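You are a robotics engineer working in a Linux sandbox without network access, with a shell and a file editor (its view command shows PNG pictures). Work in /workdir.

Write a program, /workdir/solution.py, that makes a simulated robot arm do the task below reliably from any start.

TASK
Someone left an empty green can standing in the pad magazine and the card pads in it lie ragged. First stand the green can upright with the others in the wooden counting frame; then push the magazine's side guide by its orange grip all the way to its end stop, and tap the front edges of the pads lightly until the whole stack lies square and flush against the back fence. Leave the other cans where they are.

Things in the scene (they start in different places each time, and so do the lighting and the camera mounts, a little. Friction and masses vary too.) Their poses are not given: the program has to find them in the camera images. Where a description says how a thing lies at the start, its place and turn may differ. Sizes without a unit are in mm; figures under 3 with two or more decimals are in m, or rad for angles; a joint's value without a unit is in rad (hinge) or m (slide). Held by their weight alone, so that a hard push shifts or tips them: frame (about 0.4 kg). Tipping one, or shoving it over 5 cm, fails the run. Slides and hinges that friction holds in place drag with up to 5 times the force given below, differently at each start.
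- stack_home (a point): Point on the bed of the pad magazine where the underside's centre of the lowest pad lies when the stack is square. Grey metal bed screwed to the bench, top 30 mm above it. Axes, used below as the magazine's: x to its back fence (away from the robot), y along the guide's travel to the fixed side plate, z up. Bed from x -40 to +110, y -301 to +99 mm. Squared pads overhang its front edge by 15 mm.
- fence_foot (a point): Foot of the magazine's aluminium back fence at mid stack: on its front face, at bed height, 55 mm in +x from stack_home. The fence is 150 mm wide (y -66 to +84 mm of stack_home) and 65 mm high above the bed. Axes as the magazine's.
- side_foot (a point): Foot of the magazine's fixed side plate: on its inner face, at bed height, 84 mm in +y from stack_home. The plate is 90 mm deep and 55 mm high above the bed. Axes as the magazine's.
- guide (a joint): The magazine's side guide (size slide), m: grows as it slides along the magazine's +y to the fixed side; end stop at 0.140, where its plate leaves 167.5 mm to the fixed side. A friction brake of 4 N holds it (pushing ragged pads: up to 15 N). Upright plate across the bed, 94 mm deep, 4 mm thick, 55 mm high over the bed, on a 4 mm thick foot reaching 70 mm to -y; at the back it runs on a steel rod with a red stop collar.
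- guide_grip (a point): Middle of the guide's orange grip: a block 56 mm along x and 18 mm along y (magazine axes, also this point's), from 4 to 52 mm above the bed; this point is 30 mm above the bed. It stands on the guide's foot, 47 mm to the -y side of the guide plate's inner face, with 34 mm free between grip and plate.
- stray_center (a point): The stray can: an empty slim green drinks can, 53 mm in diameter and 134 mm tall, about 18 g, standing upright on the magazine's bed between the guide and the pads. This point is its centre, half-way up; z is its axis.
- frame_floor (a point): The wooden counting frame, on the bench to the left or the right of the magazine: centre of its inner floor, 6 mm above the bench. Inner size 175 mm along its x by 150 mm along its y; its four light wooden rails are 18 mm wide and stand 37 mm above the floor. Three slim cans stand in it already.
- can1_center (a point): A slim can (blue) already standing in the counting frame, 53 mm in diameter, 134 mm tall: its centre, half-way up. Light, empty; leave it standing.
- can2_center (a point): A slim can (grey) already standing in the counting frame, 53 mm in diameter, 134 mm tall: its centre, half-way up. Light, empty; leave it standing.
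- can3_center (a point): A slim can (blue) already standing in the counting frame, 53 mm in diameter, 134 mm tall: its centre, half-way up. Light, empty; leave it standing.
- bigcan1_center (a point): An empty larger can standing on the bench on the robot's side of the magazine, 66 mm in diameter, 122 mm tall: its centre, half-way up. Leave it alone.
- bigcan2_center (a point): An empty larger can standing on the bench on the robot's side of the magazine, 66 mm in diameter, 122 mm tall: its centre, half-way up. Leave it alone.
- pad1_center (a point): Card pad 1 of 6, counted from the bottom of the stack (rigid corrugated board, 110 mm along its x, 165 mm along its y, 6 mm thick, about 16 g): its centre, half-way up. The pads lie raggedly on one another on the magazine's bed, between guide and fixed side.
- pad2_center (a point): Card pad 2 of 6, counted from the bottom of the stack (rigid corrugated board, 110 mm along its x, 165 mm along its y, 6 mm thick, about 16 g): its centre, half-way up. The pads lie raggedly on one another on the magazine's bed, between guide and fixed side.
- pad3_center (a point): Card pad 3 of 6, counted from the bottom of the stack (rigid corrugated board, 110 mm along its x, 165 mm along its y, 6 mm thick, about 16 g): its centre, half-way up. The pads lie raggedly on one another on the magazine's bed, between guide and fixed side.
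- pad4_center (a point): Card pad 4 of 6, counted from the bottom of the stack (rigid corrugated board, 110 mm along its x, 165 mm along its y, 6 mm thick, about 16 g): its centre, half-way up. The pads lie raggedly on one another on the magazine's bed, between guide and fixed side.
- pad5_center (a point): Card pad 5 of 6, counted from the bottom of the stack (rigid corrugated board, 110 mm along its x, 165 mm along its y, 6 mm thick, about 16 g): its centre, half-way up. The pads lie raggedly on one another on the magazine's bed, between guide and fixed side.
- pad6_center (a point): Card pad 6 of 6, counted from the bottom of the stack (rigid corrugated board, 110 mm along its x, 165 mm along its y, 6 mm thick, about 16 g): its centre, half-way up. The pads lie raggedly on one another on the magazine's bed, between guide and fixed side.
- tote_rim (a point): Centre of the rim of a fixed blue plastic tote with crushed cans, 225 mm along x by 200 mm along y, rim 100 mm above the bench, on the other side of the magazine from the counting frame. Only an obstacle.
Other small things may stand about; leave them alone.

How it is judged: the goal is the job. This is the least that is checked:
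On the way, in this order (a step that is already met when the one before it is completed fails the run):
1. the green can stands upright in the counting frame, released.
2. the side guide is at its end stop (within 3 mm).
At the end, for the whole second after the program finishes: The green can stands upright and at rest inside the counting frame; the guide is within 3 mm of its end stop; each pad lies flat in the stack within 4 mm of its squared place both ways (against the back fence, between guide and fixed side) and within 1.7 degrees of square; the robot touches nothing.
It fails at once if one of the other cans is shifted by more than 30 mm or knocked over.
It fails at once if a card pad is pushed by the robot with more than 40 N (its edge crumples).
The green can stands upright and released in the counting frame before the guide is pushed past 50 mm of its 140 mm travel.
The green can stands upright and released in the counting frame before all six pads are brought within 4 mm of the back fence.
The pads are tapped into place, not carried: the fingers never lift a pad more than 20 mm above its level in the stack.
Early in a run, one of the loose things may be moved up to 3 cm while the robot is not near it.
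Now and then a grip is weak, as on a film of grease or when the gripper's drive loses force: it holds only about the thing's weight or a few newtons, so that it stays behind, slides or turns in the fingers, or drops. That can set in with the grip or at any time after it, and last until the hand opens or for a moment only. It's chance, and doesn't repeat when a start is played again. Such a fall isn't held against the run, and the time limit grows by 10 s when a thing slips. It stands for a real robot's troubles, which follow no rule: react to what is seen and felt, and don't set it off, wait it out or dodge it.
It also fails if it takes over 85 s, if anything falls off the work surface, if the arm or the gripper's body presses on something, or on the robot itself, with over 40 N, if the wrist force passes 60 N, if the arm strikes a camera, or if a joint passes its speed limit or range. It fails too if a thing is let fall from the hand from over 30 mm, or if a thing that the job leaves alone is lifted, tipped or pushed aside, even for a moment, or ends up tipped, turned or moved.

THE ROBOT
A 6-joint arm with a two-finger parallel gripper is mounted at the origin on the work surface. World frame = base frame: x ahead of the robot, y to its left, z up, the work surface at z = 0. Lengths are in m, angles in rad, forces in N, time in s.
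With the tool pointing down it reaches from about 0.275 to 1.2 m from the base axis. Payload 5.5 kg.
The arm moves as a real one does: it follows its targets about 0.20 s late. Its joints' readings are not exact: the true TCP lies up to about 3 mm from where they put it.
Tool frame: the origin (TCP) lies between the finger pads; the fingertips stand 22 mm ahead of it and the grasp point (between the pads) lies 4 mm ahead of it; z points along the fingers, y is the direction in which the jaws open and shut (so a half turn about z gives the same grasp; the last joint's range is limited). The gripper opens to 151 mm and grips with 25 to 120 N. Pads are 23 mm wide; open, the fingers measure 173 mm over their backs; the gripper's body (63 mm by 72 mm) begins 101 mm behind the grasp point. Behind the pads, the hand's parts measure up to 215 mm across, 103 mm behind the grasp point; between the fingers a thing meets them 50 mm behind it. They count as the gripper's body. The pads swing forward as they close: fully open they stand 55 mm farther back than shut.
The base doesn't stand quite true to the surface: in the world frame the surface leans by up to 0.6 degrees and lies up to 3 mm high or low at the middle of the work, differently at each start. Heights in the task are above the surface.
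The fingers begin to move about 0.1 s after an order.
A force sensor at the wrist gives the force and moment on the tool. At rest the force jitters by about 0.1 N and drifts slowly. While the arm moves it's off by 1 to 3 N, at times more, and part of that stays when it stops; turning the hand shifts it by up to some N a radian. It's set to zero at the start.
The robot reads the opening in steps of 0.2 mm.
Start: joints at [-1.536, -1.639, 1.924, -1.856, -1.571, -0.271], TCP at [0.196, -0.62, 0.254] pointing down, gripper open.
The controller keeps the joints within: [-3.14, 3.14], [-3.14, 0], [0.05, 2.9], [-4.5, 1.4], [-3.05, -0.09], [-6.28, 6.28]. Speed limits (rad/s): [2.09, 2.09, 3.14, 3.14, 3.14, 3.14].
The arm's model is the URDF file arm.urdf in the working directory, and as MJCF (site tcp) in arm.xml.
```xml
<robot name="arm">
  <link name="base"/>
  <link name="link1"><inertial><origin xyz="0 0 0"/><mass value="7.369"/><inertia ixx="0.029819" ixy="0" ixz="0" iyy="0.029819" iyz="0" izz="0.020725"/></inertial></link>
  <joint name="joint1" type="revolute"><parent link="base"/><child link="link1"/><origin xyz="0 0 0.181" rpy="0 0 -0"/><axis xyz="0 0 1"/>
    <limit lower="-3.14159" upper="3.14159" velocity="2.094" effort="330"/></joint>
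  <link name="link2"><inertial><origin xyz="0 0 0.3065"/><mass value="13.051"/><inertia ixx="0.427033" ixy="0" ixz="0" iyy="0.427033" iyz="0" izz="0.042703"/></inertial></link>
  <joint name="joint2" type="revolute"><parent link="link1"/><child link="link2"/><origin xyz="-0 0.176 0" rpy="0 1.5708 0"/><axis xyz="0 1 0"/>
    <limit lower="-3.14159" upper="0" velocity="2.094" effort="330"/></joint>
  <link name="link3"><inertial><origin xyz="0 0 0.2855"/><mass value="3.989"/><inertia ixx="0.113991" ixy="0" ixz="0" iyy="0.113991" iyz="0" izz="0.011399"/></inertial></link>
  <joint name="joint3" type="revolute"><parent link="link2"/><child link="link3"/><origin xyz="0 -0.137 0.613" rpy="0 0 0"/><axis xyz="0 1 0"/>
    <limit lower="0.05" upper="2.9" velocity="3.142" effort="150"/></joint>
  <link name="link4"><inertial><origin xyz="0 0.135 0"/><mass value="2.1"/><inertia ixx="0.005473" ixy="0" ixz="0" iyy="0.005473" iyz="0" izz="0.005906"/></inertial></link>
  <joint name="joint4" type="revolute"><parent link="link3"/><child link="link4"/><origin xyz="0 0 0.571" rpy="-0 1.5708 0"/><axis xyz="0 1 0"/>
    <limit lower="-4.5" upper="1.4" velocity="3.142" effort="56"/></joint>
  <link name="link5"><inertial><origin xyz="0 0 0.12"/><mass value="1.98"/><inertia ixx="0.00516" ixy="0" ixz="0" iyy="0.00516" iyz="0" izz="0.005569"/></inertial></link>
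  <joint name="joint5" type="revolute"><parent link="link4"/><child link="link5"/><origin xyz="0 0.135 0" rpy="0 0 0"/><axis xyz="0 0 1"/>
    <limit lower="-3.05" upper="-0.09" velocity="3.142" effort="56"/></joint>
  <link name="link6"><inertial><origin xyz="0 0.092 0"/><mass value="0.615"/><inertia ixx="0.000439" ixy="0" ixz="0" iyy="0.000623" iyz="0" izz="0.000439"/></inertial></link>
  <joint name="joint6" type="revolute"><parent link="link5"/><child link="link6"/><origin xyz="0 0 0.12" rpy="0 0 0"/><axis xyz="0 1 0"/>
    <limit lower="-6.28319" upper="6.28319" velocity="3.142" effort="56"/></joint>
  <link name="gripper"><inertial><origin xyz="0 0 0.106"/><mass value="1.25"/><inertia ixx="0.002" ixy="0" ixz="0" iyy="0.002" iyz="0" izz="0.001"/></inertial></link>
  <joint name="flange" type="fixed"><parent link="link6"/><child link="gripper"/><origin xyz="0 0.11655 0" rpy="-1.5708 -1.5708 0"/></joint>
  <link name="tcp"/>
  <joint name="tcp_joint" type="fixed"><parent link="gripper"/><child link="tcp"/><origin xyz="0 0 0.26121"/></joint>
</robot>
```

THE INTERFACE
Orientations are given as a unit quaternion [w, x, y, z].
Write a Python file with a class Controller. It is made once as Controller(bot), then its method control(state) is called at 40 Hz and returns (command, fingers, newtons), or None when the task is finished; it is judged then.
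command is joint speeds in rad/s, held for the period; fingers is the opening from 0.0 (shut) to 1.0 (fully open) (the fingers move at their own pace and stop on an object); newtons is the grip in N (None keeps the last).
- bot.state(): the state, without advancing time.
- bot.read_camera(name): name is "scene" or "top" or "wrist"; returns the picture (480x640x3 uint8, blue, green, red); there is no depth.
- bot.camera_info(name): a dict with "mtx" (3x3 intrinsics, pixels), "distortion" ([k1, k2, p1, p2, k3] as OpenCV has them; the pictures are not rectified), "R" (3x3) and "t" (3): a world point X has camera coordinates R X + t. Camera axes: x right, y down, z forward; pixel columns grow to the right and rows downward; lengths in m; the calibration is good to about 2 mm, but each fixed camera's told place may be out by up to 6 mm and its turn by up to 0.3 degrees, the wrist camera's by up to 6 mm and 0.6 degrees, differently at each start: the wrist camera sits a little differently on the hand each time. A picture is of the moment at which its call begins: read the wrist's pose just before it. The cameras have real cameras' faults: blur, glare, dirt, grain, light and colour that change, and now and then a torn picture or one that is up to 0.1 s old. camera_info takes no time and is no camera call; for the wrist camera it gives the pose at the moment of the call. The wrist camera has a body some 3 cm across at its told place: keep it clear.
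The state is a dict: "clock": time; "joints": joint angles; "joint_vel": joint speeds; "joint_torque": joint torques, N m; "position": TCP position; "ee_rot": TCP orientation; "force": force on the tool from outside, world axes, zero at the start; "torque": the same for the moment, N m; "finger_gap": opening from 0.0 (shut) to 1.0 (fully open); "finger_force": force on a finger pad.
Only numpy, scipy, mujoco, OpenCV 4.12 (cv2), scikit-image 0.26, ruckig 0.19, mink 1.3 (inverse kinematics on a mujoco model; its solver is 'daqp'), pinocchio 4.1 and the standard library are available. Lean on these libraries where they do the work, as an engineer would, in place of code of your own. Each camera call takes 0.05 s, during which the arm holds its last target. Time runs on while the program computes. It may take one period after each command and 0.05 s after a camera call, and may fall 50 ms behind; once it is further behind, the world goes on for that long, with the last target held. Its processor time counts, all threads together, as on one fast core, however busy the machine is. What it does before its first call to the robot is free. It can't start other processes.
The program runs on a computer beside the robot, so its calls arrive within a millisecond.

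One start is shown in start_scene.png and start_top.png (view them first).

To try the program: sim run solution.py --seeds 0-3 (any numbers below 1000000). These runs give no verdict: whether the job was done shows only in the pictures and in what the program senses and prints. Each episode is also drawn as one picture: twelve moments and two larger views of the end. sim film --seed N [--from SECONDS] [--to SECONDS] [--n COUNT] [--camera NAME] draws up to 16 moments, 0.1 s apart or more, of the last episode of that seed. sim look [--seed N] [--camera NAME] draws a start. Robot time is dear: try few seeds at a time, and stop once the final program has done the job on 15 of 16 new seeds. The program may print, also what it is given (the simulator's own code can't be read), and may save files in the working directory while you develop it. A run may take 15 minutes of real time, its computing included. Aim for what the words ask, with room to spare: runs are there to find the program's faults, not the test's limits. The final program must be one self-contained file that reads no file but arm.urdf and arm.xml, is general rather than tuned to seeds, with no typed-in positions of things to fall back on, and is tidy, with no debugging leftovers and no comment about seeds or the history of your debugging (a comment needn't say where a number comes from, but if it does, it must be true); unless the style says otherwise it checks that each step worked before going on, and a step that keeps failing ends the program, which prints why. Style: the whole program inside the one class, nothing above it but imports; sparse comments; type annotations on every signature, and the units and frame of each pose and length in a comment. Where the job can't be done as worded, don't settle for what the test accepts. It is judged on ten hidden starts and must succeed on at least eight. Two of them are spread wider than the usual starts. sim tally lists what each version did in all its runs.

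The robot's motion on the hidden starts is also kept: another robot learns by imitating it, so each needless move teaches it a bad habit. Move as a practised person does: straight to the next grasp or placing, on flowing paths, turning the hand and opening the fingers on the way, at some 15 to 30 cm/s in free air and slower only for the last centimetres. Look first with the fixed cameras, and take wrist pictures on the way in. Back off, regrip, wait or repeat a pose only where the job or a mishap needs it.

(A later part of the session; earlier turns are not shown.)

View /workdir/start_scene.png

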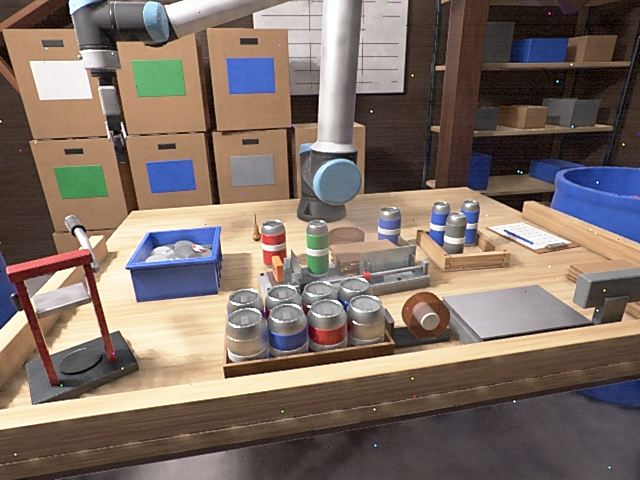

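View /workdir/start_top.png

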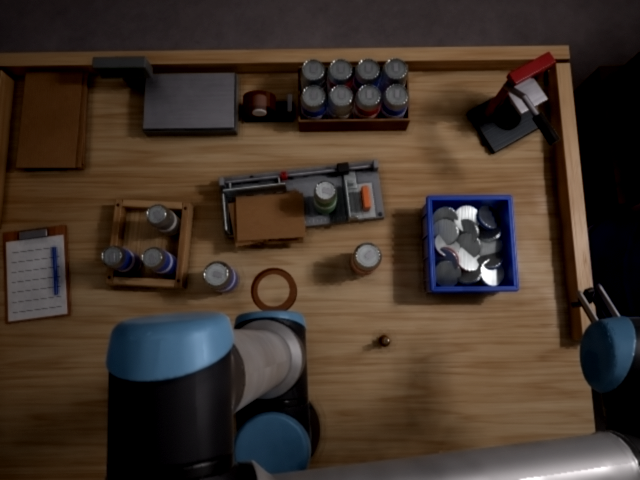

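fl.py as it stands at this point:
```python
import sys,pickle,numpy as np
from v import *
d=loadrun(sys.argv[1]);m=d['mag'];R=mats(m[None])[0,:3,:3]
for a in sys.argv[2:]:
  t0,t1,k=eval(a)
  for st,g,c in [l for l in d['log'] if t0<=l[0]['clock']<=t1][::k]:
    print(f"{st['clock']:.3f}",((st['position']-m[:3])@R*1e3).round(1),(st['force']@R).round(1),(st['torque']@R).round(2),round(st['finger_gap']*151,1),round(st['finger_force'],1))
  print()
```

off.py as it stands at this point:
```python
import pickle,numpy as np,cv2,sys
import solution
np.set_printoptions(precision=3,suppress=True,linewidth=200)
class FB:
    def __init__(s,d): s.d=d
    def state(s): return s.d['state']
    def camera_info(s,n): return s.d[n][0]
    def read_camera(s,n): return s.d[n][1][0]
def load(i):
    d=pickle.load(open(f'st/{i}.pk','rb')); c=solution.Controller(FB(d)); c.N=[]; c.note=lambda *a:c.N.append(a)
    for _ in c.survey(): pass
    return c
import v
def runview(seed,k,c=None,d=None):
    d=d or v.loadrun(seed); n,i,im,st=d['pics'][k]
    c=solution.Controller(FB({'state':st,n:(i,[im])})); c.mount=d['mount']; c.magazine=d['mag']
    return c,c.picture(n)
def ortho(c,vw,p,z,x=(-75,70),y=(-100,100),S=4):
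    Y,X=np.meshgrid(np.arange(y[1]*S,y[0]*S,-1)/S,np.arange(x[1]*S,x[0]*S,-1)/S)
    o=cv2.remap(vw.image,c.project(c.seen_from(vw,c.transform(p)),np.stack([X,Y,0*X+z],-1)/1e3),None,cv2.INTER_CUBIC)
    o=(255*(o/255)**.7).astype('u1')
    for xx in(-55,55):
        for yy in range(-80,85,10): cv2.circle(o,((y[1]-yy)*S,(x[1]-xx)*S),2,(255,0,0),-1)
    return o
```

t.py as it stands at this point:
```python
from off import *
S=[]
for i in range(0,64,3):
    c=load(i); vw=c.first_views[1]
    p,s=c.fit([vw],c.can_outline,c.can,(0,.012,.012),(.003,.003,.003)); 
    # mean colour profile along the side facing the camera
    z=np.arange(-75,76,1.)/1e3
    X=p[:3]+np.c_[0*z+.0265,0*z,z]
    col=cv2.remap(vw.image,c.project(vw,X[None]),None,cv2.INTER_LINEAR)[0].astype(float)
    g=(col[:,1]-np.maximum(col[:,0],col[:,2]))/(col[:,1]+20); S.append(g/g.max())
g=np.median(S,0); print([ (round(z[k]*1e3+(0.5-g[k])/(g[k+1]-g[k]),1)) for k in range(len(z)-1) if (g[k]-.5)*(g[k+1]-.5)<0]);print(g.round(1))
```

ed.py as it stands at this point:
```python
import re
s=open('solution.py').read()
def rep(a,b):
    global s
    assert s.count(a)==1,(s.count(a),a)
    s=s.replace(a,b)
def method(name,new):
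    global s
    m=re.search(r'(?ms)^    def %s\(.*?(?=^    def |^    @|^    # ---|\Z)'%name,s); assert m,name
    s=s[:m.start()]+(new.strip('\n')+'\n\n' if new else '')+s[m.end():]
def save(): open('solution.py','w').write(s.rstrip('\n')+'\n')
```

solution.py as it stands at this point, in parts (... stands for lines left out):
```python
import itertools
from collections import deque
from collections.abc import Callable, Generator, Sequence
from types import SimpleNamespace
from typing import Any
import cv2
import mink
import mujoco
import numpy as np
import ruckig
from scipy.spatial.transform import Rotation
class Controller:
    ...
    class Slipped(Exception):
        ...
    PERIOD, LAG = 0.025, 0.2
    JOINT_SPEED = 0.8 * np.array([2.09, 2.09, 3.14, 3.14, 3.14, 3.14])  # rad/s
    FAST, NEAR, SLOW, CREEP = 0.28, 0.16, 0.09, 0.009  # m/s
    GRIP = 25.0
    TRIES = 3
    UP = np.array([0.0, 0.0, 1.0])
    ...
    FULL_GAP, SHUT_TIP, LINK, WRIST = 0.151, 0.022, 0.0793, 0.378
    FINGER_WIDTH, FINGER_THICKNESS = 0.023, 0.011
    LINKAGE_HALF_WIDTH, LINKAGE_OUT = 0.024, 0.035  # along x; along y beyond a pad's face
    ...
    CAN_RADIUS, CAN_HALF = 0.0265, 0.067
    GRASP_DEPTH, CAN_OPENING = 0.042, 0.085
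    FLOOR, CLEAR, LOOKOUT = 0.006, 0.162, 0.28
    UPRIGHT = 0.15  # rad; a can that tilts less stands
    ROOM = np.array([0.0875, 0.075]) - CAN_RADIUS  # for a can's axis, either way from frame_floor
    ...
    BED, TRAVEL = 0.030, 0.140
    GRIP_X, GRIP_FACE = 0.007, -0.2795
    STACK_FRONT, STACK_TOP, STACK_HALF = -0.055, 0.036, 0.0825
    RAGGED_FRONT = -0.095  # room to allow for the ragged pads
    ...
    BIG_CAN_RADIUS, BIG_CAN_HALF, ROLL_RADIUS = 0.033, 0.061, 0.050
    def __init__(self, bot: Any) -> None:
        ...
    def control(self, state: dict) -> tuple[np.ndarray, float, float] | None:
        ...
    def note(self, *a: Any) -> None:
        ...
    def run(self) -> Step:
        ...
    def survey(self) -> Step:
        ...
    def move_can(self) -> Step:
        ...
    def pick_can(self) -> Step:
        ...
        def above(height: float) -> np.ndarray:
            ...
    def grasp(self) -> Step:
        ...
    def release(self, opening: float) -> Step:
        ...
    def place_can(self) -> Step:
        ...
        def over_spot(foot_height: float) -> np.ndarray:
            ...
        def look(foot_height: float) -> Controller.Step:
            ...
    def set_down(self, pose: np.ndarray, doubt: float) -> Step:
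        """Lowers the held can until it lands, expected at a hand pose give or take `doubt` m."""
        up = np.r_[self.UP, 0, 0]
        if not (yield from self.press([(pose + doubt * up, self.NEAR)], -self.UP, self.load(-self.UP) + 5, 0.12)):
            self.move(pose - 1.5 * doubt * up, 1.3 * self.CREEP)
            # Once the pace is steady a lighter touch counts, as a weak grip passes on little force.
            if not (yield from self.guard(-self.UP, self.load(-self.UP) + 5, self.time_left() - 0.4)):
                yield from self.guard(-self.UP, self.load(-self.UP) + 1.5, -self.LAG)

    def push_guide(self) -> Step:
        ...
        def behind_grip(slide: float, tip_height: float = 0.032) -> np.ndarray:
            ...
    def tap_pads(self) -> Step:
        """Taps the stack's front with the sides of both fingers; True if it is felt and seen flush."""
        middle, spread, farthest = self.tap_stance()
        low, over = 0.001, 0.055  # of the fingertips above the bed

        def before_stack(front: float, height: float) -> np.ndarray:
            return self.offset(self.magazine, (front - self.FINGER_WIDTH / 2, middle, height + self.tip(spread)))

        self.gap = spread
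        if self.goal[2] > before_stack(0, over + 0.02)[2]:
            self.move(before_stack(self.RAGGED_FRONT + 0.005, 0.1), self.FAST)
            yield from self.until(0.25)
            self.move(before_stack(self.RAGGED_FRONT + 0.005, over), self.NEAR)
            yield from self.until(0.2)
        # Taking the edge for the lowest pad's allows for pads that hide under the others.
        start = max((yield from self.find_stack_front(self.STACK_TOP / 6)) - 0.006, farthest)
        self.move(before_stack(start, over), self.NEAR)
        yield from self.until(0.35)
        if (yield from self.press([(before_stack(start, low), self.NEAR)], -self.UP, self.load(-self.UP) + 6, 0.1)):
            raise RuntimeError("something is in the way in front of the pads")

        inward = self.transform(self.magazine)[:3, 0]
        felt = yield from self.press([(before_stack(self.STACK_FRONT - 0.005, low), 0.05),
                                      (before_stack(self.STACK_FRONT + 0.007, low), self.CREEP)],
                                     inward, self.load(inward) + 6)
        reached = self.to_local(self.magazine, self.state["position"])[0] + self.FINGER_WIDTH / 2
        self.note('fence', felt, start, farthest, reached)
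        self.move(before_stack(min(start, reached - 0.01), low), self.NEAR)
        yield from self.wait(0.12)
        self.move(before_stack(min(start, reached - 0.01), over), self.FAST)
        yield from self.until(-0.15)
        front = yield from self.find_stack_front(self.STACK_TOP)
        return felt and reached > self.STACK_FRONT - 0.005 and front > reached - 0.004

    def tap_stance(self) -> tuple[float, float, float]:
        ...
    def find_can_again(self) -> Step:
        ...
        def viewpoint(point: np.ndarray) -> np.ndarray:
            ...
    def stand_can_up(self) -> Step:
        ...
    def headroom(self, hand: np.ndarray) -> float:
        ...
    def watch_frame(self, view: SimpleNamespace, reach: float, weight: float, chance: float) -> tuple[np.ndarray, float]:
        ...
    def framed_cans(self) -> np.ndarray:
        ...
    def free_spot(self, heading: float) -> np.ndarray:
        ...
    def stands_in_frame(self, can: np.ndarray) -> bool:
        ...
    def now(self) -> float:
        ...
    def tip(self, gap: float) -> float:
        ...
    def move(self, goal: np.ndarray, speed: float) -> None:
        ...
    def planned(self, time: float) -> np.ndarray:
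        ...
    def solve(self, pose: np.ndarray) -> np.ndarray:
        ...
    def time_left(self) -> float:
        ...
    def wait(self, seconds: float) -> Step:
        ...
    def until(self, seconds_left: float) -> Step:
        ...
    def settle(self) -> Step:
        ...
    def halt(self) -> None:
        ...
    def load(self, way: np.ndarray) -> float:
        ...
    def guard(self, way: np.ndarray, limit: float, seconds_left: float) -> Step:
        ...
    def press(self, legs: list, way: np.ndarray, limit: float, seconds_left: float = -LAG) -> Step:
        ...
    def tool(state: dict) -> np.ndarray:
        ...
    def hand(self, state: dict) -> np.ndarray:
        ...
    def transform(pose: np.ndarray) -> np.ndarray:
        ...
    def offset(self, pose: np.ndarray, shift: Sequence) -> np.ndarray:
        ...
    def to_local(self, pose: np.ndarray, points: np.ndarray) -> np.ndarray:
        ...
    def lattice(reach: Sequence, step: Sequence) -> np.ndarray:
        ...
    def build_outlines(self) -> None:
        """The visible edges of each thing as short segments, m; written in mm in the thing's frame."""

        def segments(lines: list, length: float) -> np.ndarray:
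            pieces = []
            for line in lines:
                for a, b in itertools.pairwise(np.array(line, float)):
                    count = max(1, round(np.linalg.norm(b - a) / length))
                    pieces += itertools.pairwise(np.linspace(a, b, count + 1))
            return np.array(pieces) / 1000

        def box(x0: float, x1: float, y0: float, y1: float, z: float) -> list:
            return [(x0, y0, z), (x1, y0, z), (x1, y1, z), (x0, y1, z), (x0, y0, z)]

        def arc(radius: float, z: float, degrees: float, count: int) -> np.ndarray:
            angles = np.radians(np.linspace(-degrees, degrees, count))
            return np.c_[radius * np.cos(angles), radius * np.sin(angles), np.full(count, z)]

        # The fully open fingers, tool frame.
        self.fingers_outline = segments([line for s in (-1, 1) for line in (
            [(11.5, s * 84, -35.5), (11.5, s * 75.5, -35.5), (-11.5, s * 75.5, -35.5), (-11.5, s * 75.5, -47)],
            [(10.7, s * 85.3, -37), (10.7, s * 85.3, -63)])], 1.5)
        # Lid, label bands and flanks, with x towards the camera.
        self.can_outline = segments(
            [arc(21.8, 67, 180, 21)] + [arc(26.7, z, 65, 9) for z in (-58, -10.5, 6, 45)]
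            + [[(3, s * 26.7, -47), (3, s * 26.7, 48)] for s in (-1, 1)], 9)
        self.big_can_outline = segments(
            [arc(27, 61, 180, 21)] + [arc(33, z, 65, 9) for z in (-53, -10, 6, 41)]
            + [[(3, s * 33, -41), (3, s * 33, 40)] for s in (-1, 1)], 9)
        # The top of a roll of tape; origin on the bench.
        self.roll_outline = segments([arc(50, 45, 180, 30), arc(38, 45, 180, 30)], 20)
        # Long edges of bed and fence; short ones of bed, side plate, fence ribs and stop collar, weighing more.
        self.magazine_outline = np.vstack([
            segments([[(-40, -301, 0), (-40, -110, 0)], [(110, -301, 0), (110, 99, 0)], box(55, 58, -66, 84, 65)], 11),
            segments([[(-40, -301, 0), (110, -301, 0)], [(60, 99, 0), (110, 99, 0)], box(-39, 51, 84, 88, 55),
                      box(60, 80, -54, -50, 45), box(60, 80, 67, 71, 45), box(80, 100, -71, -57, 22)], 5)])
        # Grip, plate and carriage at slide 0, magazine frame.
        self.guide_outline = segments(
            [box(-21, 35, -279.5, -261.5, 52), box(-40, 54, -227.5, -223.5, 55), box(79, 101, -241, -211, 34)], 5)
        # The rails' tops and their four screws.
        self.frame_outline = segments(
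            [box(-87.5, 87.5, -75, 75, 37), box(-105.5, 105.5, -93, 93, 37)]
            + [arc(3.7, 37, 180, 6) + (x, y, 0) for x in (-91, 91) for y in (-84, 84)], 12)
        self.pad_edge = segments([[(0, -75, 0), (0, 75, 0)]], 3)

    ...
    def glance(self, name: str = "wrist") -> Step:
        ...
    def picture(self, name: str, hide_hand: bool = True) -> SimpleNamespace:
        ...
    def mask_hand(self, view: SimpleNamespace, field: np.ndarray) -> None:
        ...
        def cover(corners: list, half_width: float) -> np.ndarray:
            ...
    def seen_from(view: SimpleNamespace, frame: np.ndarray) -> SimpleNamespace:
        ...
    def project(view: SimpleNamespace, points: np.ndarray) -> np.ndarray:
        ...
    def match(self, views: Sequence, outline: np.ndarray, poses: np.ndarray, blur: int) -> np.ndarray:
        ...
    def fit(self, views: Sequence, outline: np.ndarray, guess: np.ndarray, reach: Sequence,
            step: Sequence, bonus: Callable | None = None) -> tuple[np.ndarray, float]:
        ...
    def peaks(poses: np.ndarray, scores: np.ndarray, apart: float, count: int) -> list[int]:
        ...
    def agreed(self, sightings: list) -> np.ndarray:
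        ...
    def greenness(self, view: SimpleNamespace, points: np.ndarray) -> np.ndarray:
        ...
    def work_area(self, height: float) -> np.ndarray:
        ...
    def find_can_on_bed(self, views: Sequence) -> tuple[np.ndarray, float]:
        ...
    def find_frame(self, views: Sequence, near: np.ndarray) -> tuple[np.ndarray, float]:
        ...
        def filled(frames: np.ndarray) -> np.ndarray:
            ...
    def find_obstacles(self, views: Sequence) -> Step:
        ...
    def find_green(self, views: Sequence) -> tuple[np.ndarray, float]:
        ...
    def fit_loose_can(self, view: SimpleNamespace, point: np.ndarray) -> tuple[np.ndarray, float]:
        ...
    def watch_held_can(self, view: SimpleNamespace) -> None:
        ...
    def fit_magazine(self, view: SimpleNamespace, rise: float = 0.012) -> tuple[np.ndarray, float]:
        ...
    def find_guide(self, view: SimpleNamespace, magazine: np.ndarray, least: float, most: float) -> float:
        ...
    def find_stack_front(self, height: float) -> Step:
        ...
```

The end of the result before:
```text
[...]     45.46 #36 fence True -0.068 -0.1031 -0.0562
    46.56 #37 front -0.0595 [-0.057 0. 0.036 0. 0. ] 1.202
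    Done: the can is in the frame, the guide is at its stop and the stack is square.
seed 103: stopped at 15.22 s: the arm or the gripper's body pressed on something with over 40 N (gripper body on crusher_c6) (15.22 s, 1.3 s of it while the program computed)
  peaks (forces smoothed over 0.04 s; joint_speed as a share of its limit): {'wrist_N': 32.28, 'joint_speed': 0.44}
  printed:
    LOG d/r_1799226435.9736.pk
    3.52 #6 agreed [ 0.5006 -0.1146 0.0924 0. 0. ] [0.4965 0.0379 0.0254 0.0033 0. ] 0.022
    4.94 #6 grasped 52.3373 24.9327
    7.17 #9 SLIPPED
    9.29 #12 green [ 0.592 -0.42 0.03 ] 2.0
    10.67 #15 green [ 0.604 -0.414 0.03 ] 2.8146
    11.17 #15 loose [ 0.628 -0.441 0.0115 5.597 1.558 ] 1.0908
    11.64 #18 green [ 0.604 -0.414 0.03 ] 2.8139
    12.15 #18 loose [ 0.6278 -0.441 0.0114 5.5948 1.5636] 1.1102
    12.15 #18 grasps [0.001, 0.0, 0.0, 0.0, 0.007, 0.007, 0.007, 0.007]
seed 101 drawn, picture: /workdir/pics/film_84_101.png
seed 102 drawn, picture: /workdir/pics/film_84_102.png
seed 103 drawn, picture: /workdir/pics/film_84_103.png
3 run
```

```bash
cd /workdir; python fl.py 101 47,48.8,4; cat > t.py <<'E'
from off import *
o=[]
for s,k in ((101,40),(101,41),(102,34),(102,35),(100,22),(100,23)):
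    c,vw=runview(s,k)
    o+=[ortho(c,vw,c.magazine,36,x=(-130,20),y=(-140,140),S=2)]
o+=[cv2.resize(runview(s,k)[1].image,(560,420))[:300] for s,k in ((101,41),(102,35),(101,21))]
cv2.imwrite('m.png',v.grid(o,3))
# label length from a lying can
from scipy.optimize import minimize
def out(x): return v.edges([v.arc(x[4],67,180,21)]+[v.arc(26.7,h,65,9) for h in x[:4]]+[[(3,s*26.7,-47),(3,s*26.7,48)] for s in(1,-1)],9)
for s,k,p in ((103,16,[0.6278,-0.441,0,5.5948,np.pi/2]),(101,25,[0.5657,-0.3206,0,-0.1088,np.pi/2])):
    c,vw=runview(s,k); p=np.array(p); p[2]=c.magazine[2]-.03+.0265
    p,sc=c.fit([vw],c.can_outline,p,(.01,.01,0,.05),(.002,.002,0,.02))
    def prof(m):
        c.can_outline=m; return c.match([vw],m,p[None],0)[0]
    z=np.arange(-72,72,.5); g=np.array([prof(v.edges([v.arc(26.6,h,50,9)],9)) for h in z])
    print([(z[i],round(g[i],1)) for i in range(1,len(z)-1) if g[i]>.5 and g[i]>=g[i-1] and g[i]>g[i+1]])
E
python t.py | sed 's/np.float64//g'
```

View /workdir/m.png

```text
47.008 [ -57.2 -451.1  102.9] [-0.5  0.1 -0.7] [-0.    0.   -0.02] 52.9 4.6
47.108 [ -57.2 -451.1  100.3] [ 0.1  0.2 -0.7] [ 0.01 -0.01  0.01] 52.9 4.6
47.208 [ -57.2 -451.2   98.7] [-0.2  0.  -0.2] [-0.   -0.   -0.01] 52.9 4.6
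47.308 [ -57.2 -451.2   97.3] [-0.3  0.  -0.1] [ 0.01 -0.   -0.01] 52.9 4.6
47.408 [ -57.2 -451.2   96.1] [-0.2  0.2 -0.1] [-0. -0. -0.] 52.9 4.6
47.508 [ -57.2 -451.2   94.9] [-0.   0.2 -0.3] [-0.  0. -0.] 52.9 4.6
47.608 [ -57.2 -451.2   93.8] [-0.2  0.2 -0.3] [ 0.01  0.01 -0.02] 52.9 4.6
47.708 [ -57.2 -451.2   92.6] [-0.2  0.5 -0.3] [ 0.01  0.01 -0.  ] 52.9 4.6
47.808 [ -57.2 -451.2   91.4] [-0.1  0.3 -0.4] [-0.   -0.   -0.01] 52.9 4.6
47.908 [ -57.2 -451.2   90.2] [-0.5  0.4 -0.1] [-0.01 -0.01 -0.02] 52.9 4.6
48.008 [ -57.2 -451.2   89.1] [-0.3  0.2 -0.1] [ 0.    0.   -0.02] 52.9 4.6
48.108 [ -57.2 -451.2   87.9] [-0.5  0.3  0.2] [-0.   -0.01 -0.01] 52.9 4.6
48.208 [ -57.1 -451.2   86.7] [-0.3  0.   0. ] [-0.01 -0.01 -0.02] 52.9 4.6
48.308 [ -57.1 -451.2   85.6] [-0.4 -0.   0.8] [-0.04  0.05 -0.02] 52.9 4.7
48.408 [ -57.1 -451.3   84.5] [-0.4  0.   0.6] [-0.04  0.05  0.  ] 52.9 4.7
48.508 [ -57.2 -451.2   83.7] [-0.4  0.1  0.5] [-0.03  0.05 -0.  ] 52.9 4.7
48.608 [ -57.2 -451.2   83.3] [-0.4  0.1  0.6] [-0.04  0.05 -0.01] 52.9 4.7
48.708 [ -57.1 -451.2   83.2] [-0.3  0.2  0.3] [-0.01 -0.02 -0.02] 55.4 0.0

[((-69.0), (0.9)), ((-66.5), (0.5)), ((-64.0), (0.5)), ((-57.5), (1.5)), ((-10.0), (1.7)), ((6.0), (1.7)), ((43.0), (1.5)), ((64.0), (1.1))]
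[((-68.5), (1.1)), ((-57.5), (1.4)), ((-10.0), (1.7)), ((6.0), (1.8)), ((43.0), (1.5)), ((65.0), (1.0))]
```

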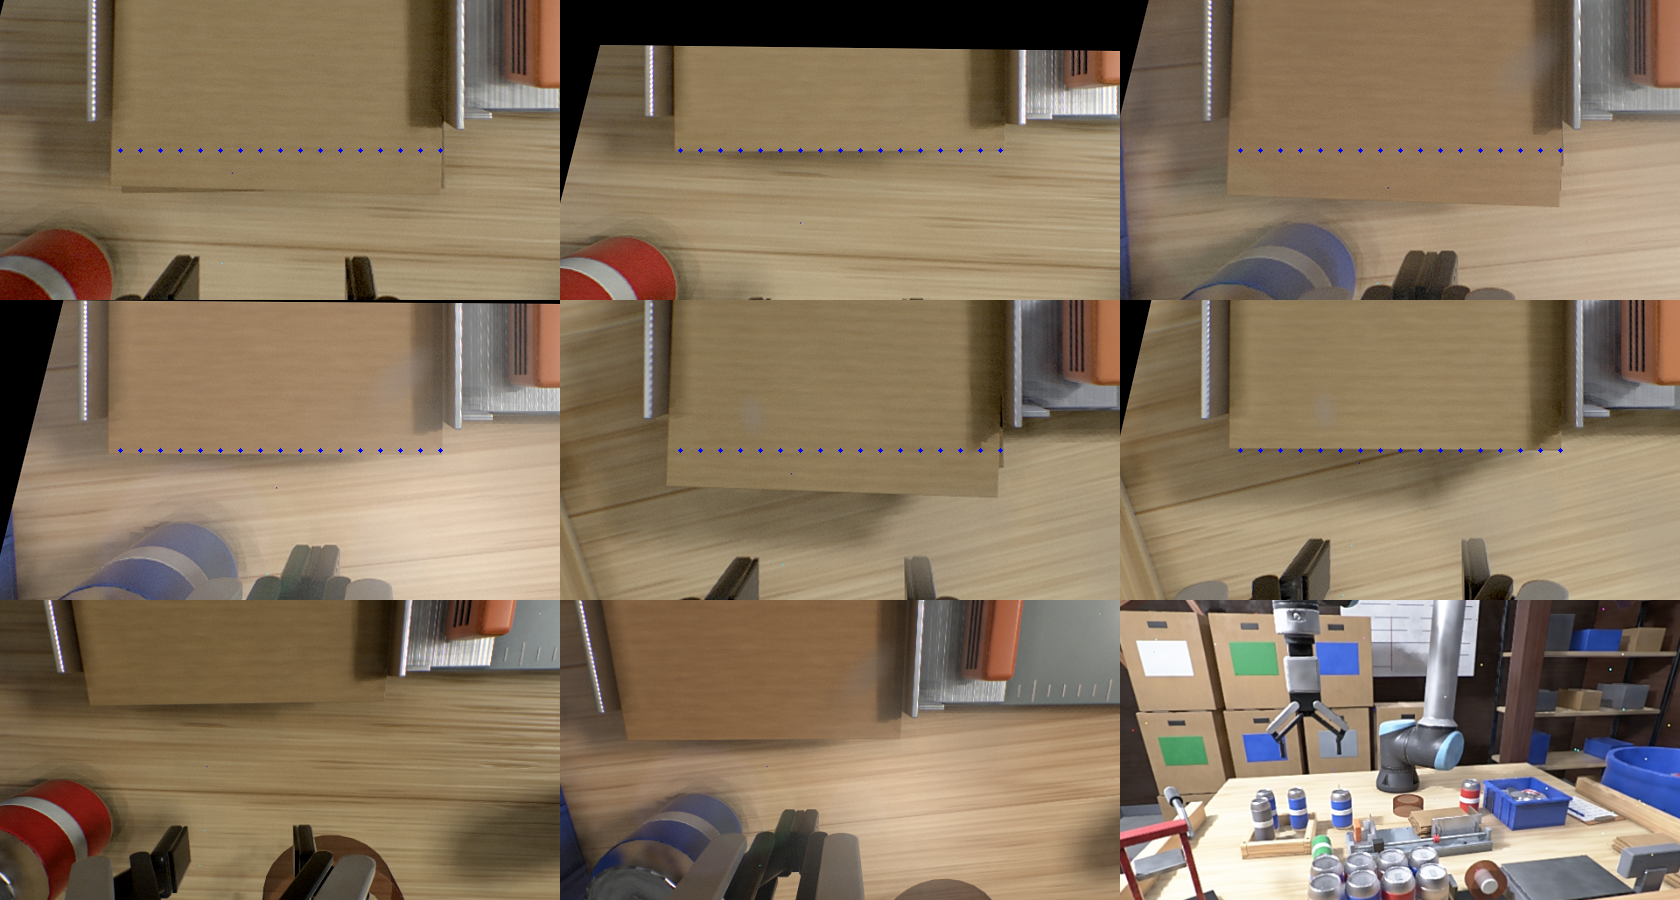

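```bash
cd /workdir; cat > e1.py <<'E'
from ed import rep,method,save
method('find_stack_front','''
    def find_stack_front(self, view: SimpleNamespace) -> float | None:
        """The magazine's x of the foremost pad edge in sight, m, taken to lie at the stack's top."""
        local = [self.seen_from(view, self.transform(self.magazine))]
        poses = np.array([-0.08, 0, self.STACK_TOP, 0, 0]) + self.lattice((0.04, 0, 0, 0.048), (0.0005, 0, 0, 0.008))
        scores = self.match(local, self.pad_front, poses, 0)
        # Unlike the bench's grain, a pad's edge ends in corners. Those of lower pads show further in.
        ends = np.r_[np.arange(-0.086, -0.068, 0.0005), np.arange(0.068, 0.086, 0.0005)]
        for pose in sorted(poses[scores > max(0.4, 0.5 * scores.max())], key=lambda pose: pose[0]):
            corners = pose + np.outer(ends, (-pose[3], 1, 0, 0, 0))
            if self.match(local, self.pad_corner, corners, 0).max() > self.TH:
                return pose[0]
        return None
''')
rep("        self.pad_edge = segments([[(0, -75, 0), (0, 75, 0)]], 3)","""        # A pad's front edge, and the first stretch of a side edge behind it.
        self.pad_front = segments([[(0, -70, 0), (0, 70, 0)]], 3)
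        self.pad_corner = segments([[(0.5, 0, 0), (5, 0, 0)]], 0.75)""")
rep("(-58, -10.5, 6, 45)","(-57, -9.5, 6.5, 43.5)")
rep("self.move(pose - 1.5 * doubt * up","self.move(pose - 2 * doubt * up")
rep("""        # Taking the edge for the lowest pad's allows for pads that hide under the others.
        start = max((yield from self.find_stack_front(self.STACK_TOP / 6)) - 0.006, farthest)
""","""        # Lower pads can stand out by some mm more than shows from above.
        front = self.find_stack_front((yield from self.glance()))
        start = max(self.RAGGED_FRONT if front is None else front - 0.013, farthest)
""")
rep("""        front = yield from self.find_stack_front(self.STACK_TOP)
        return felt and reached > self.STACK_FRONT - 0.005 and front > reached - 0.004
""","""        front = self.find_stack_front((yield from self.glance()))
        self.note('front', front)
        none_sticks_out = front is None or front > reached - 0.005
        return felt and reached > self.STACK_FRONT - 0.005 and none_sticks_out
""")
save()
E
python e1.py; cat > t.py <<'E'
from off import *
import time
for s,ks in ((101,range(40,46)),(102,range(34,38)),(100,(22,23)),(37,(17,18)),(5,(16,17)),(12,(16,17)),(52,(15,)),(26,(26,))):
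    d=v.loadrun(s)
    for k in ks:
        c,vw=runview(s,k,d=d); r=[];t=time.time()
        for c.TH in (.3,.45,.6,.75,.9): r.append(c.find_stack_front(vw) or 0)
        print(s,k,np.array(r)*1e3,round((time.time()-t)/5,3))
E
python t.py
```

```text
101 40 [-101.5  -77.   -77.   -76.5  -76.5] 0.027
101 41 [-116.  -116.  -116.  -116.  -115.5] 0.007
101 42 [-116. -116. -116. -116. -116.] 0.007
101 43 [-115.5 -115.5 -115.5 -115.5 -115.5] 0.005
101 44 [-116. -116. -116. -116.  -56.] 0.01
101 45 [-57. -57. -57. -57. -57.] 0.032
102 34 [-89.5 -89.5 -89.  -88.5 -88.5] 0.007
102 35 [-62.5 -59.  -59.  -59.  -59. ] 0.016
102 36 [-57. -57. -57. -57. -57.] 0.008
102 37 [-60. -60. -60. -60. -60.] 0.008
100 22 [-76.5 -76.5 -76.5 -76.5 -76.5] 0.004
100 23 [-55. -55. -55. -55. -55.] 0.004
37 17 [-56.5 -56.5 -56.5 -56.5 -56.5] 0.004
37 18 [-56.5 -56.5 -56.5 -56.5 -56.5] 0.004
5 16 [-58.5 -58.5 -58.5 -58.5 -58.5] 0.005
5 17 [-58. -58. -58. -58. -58.] 0.008
12 16 [-57. -57. -57. -57. -57.] 0.004
12 17 [-57. -57. -57. -57. -57.] 0.004
52 15 [-56.5 -56.5 -56.5 -56.5 -56.5] 0.006
26 26 [-56. -56. -56. -56. -56.] 0.006
```

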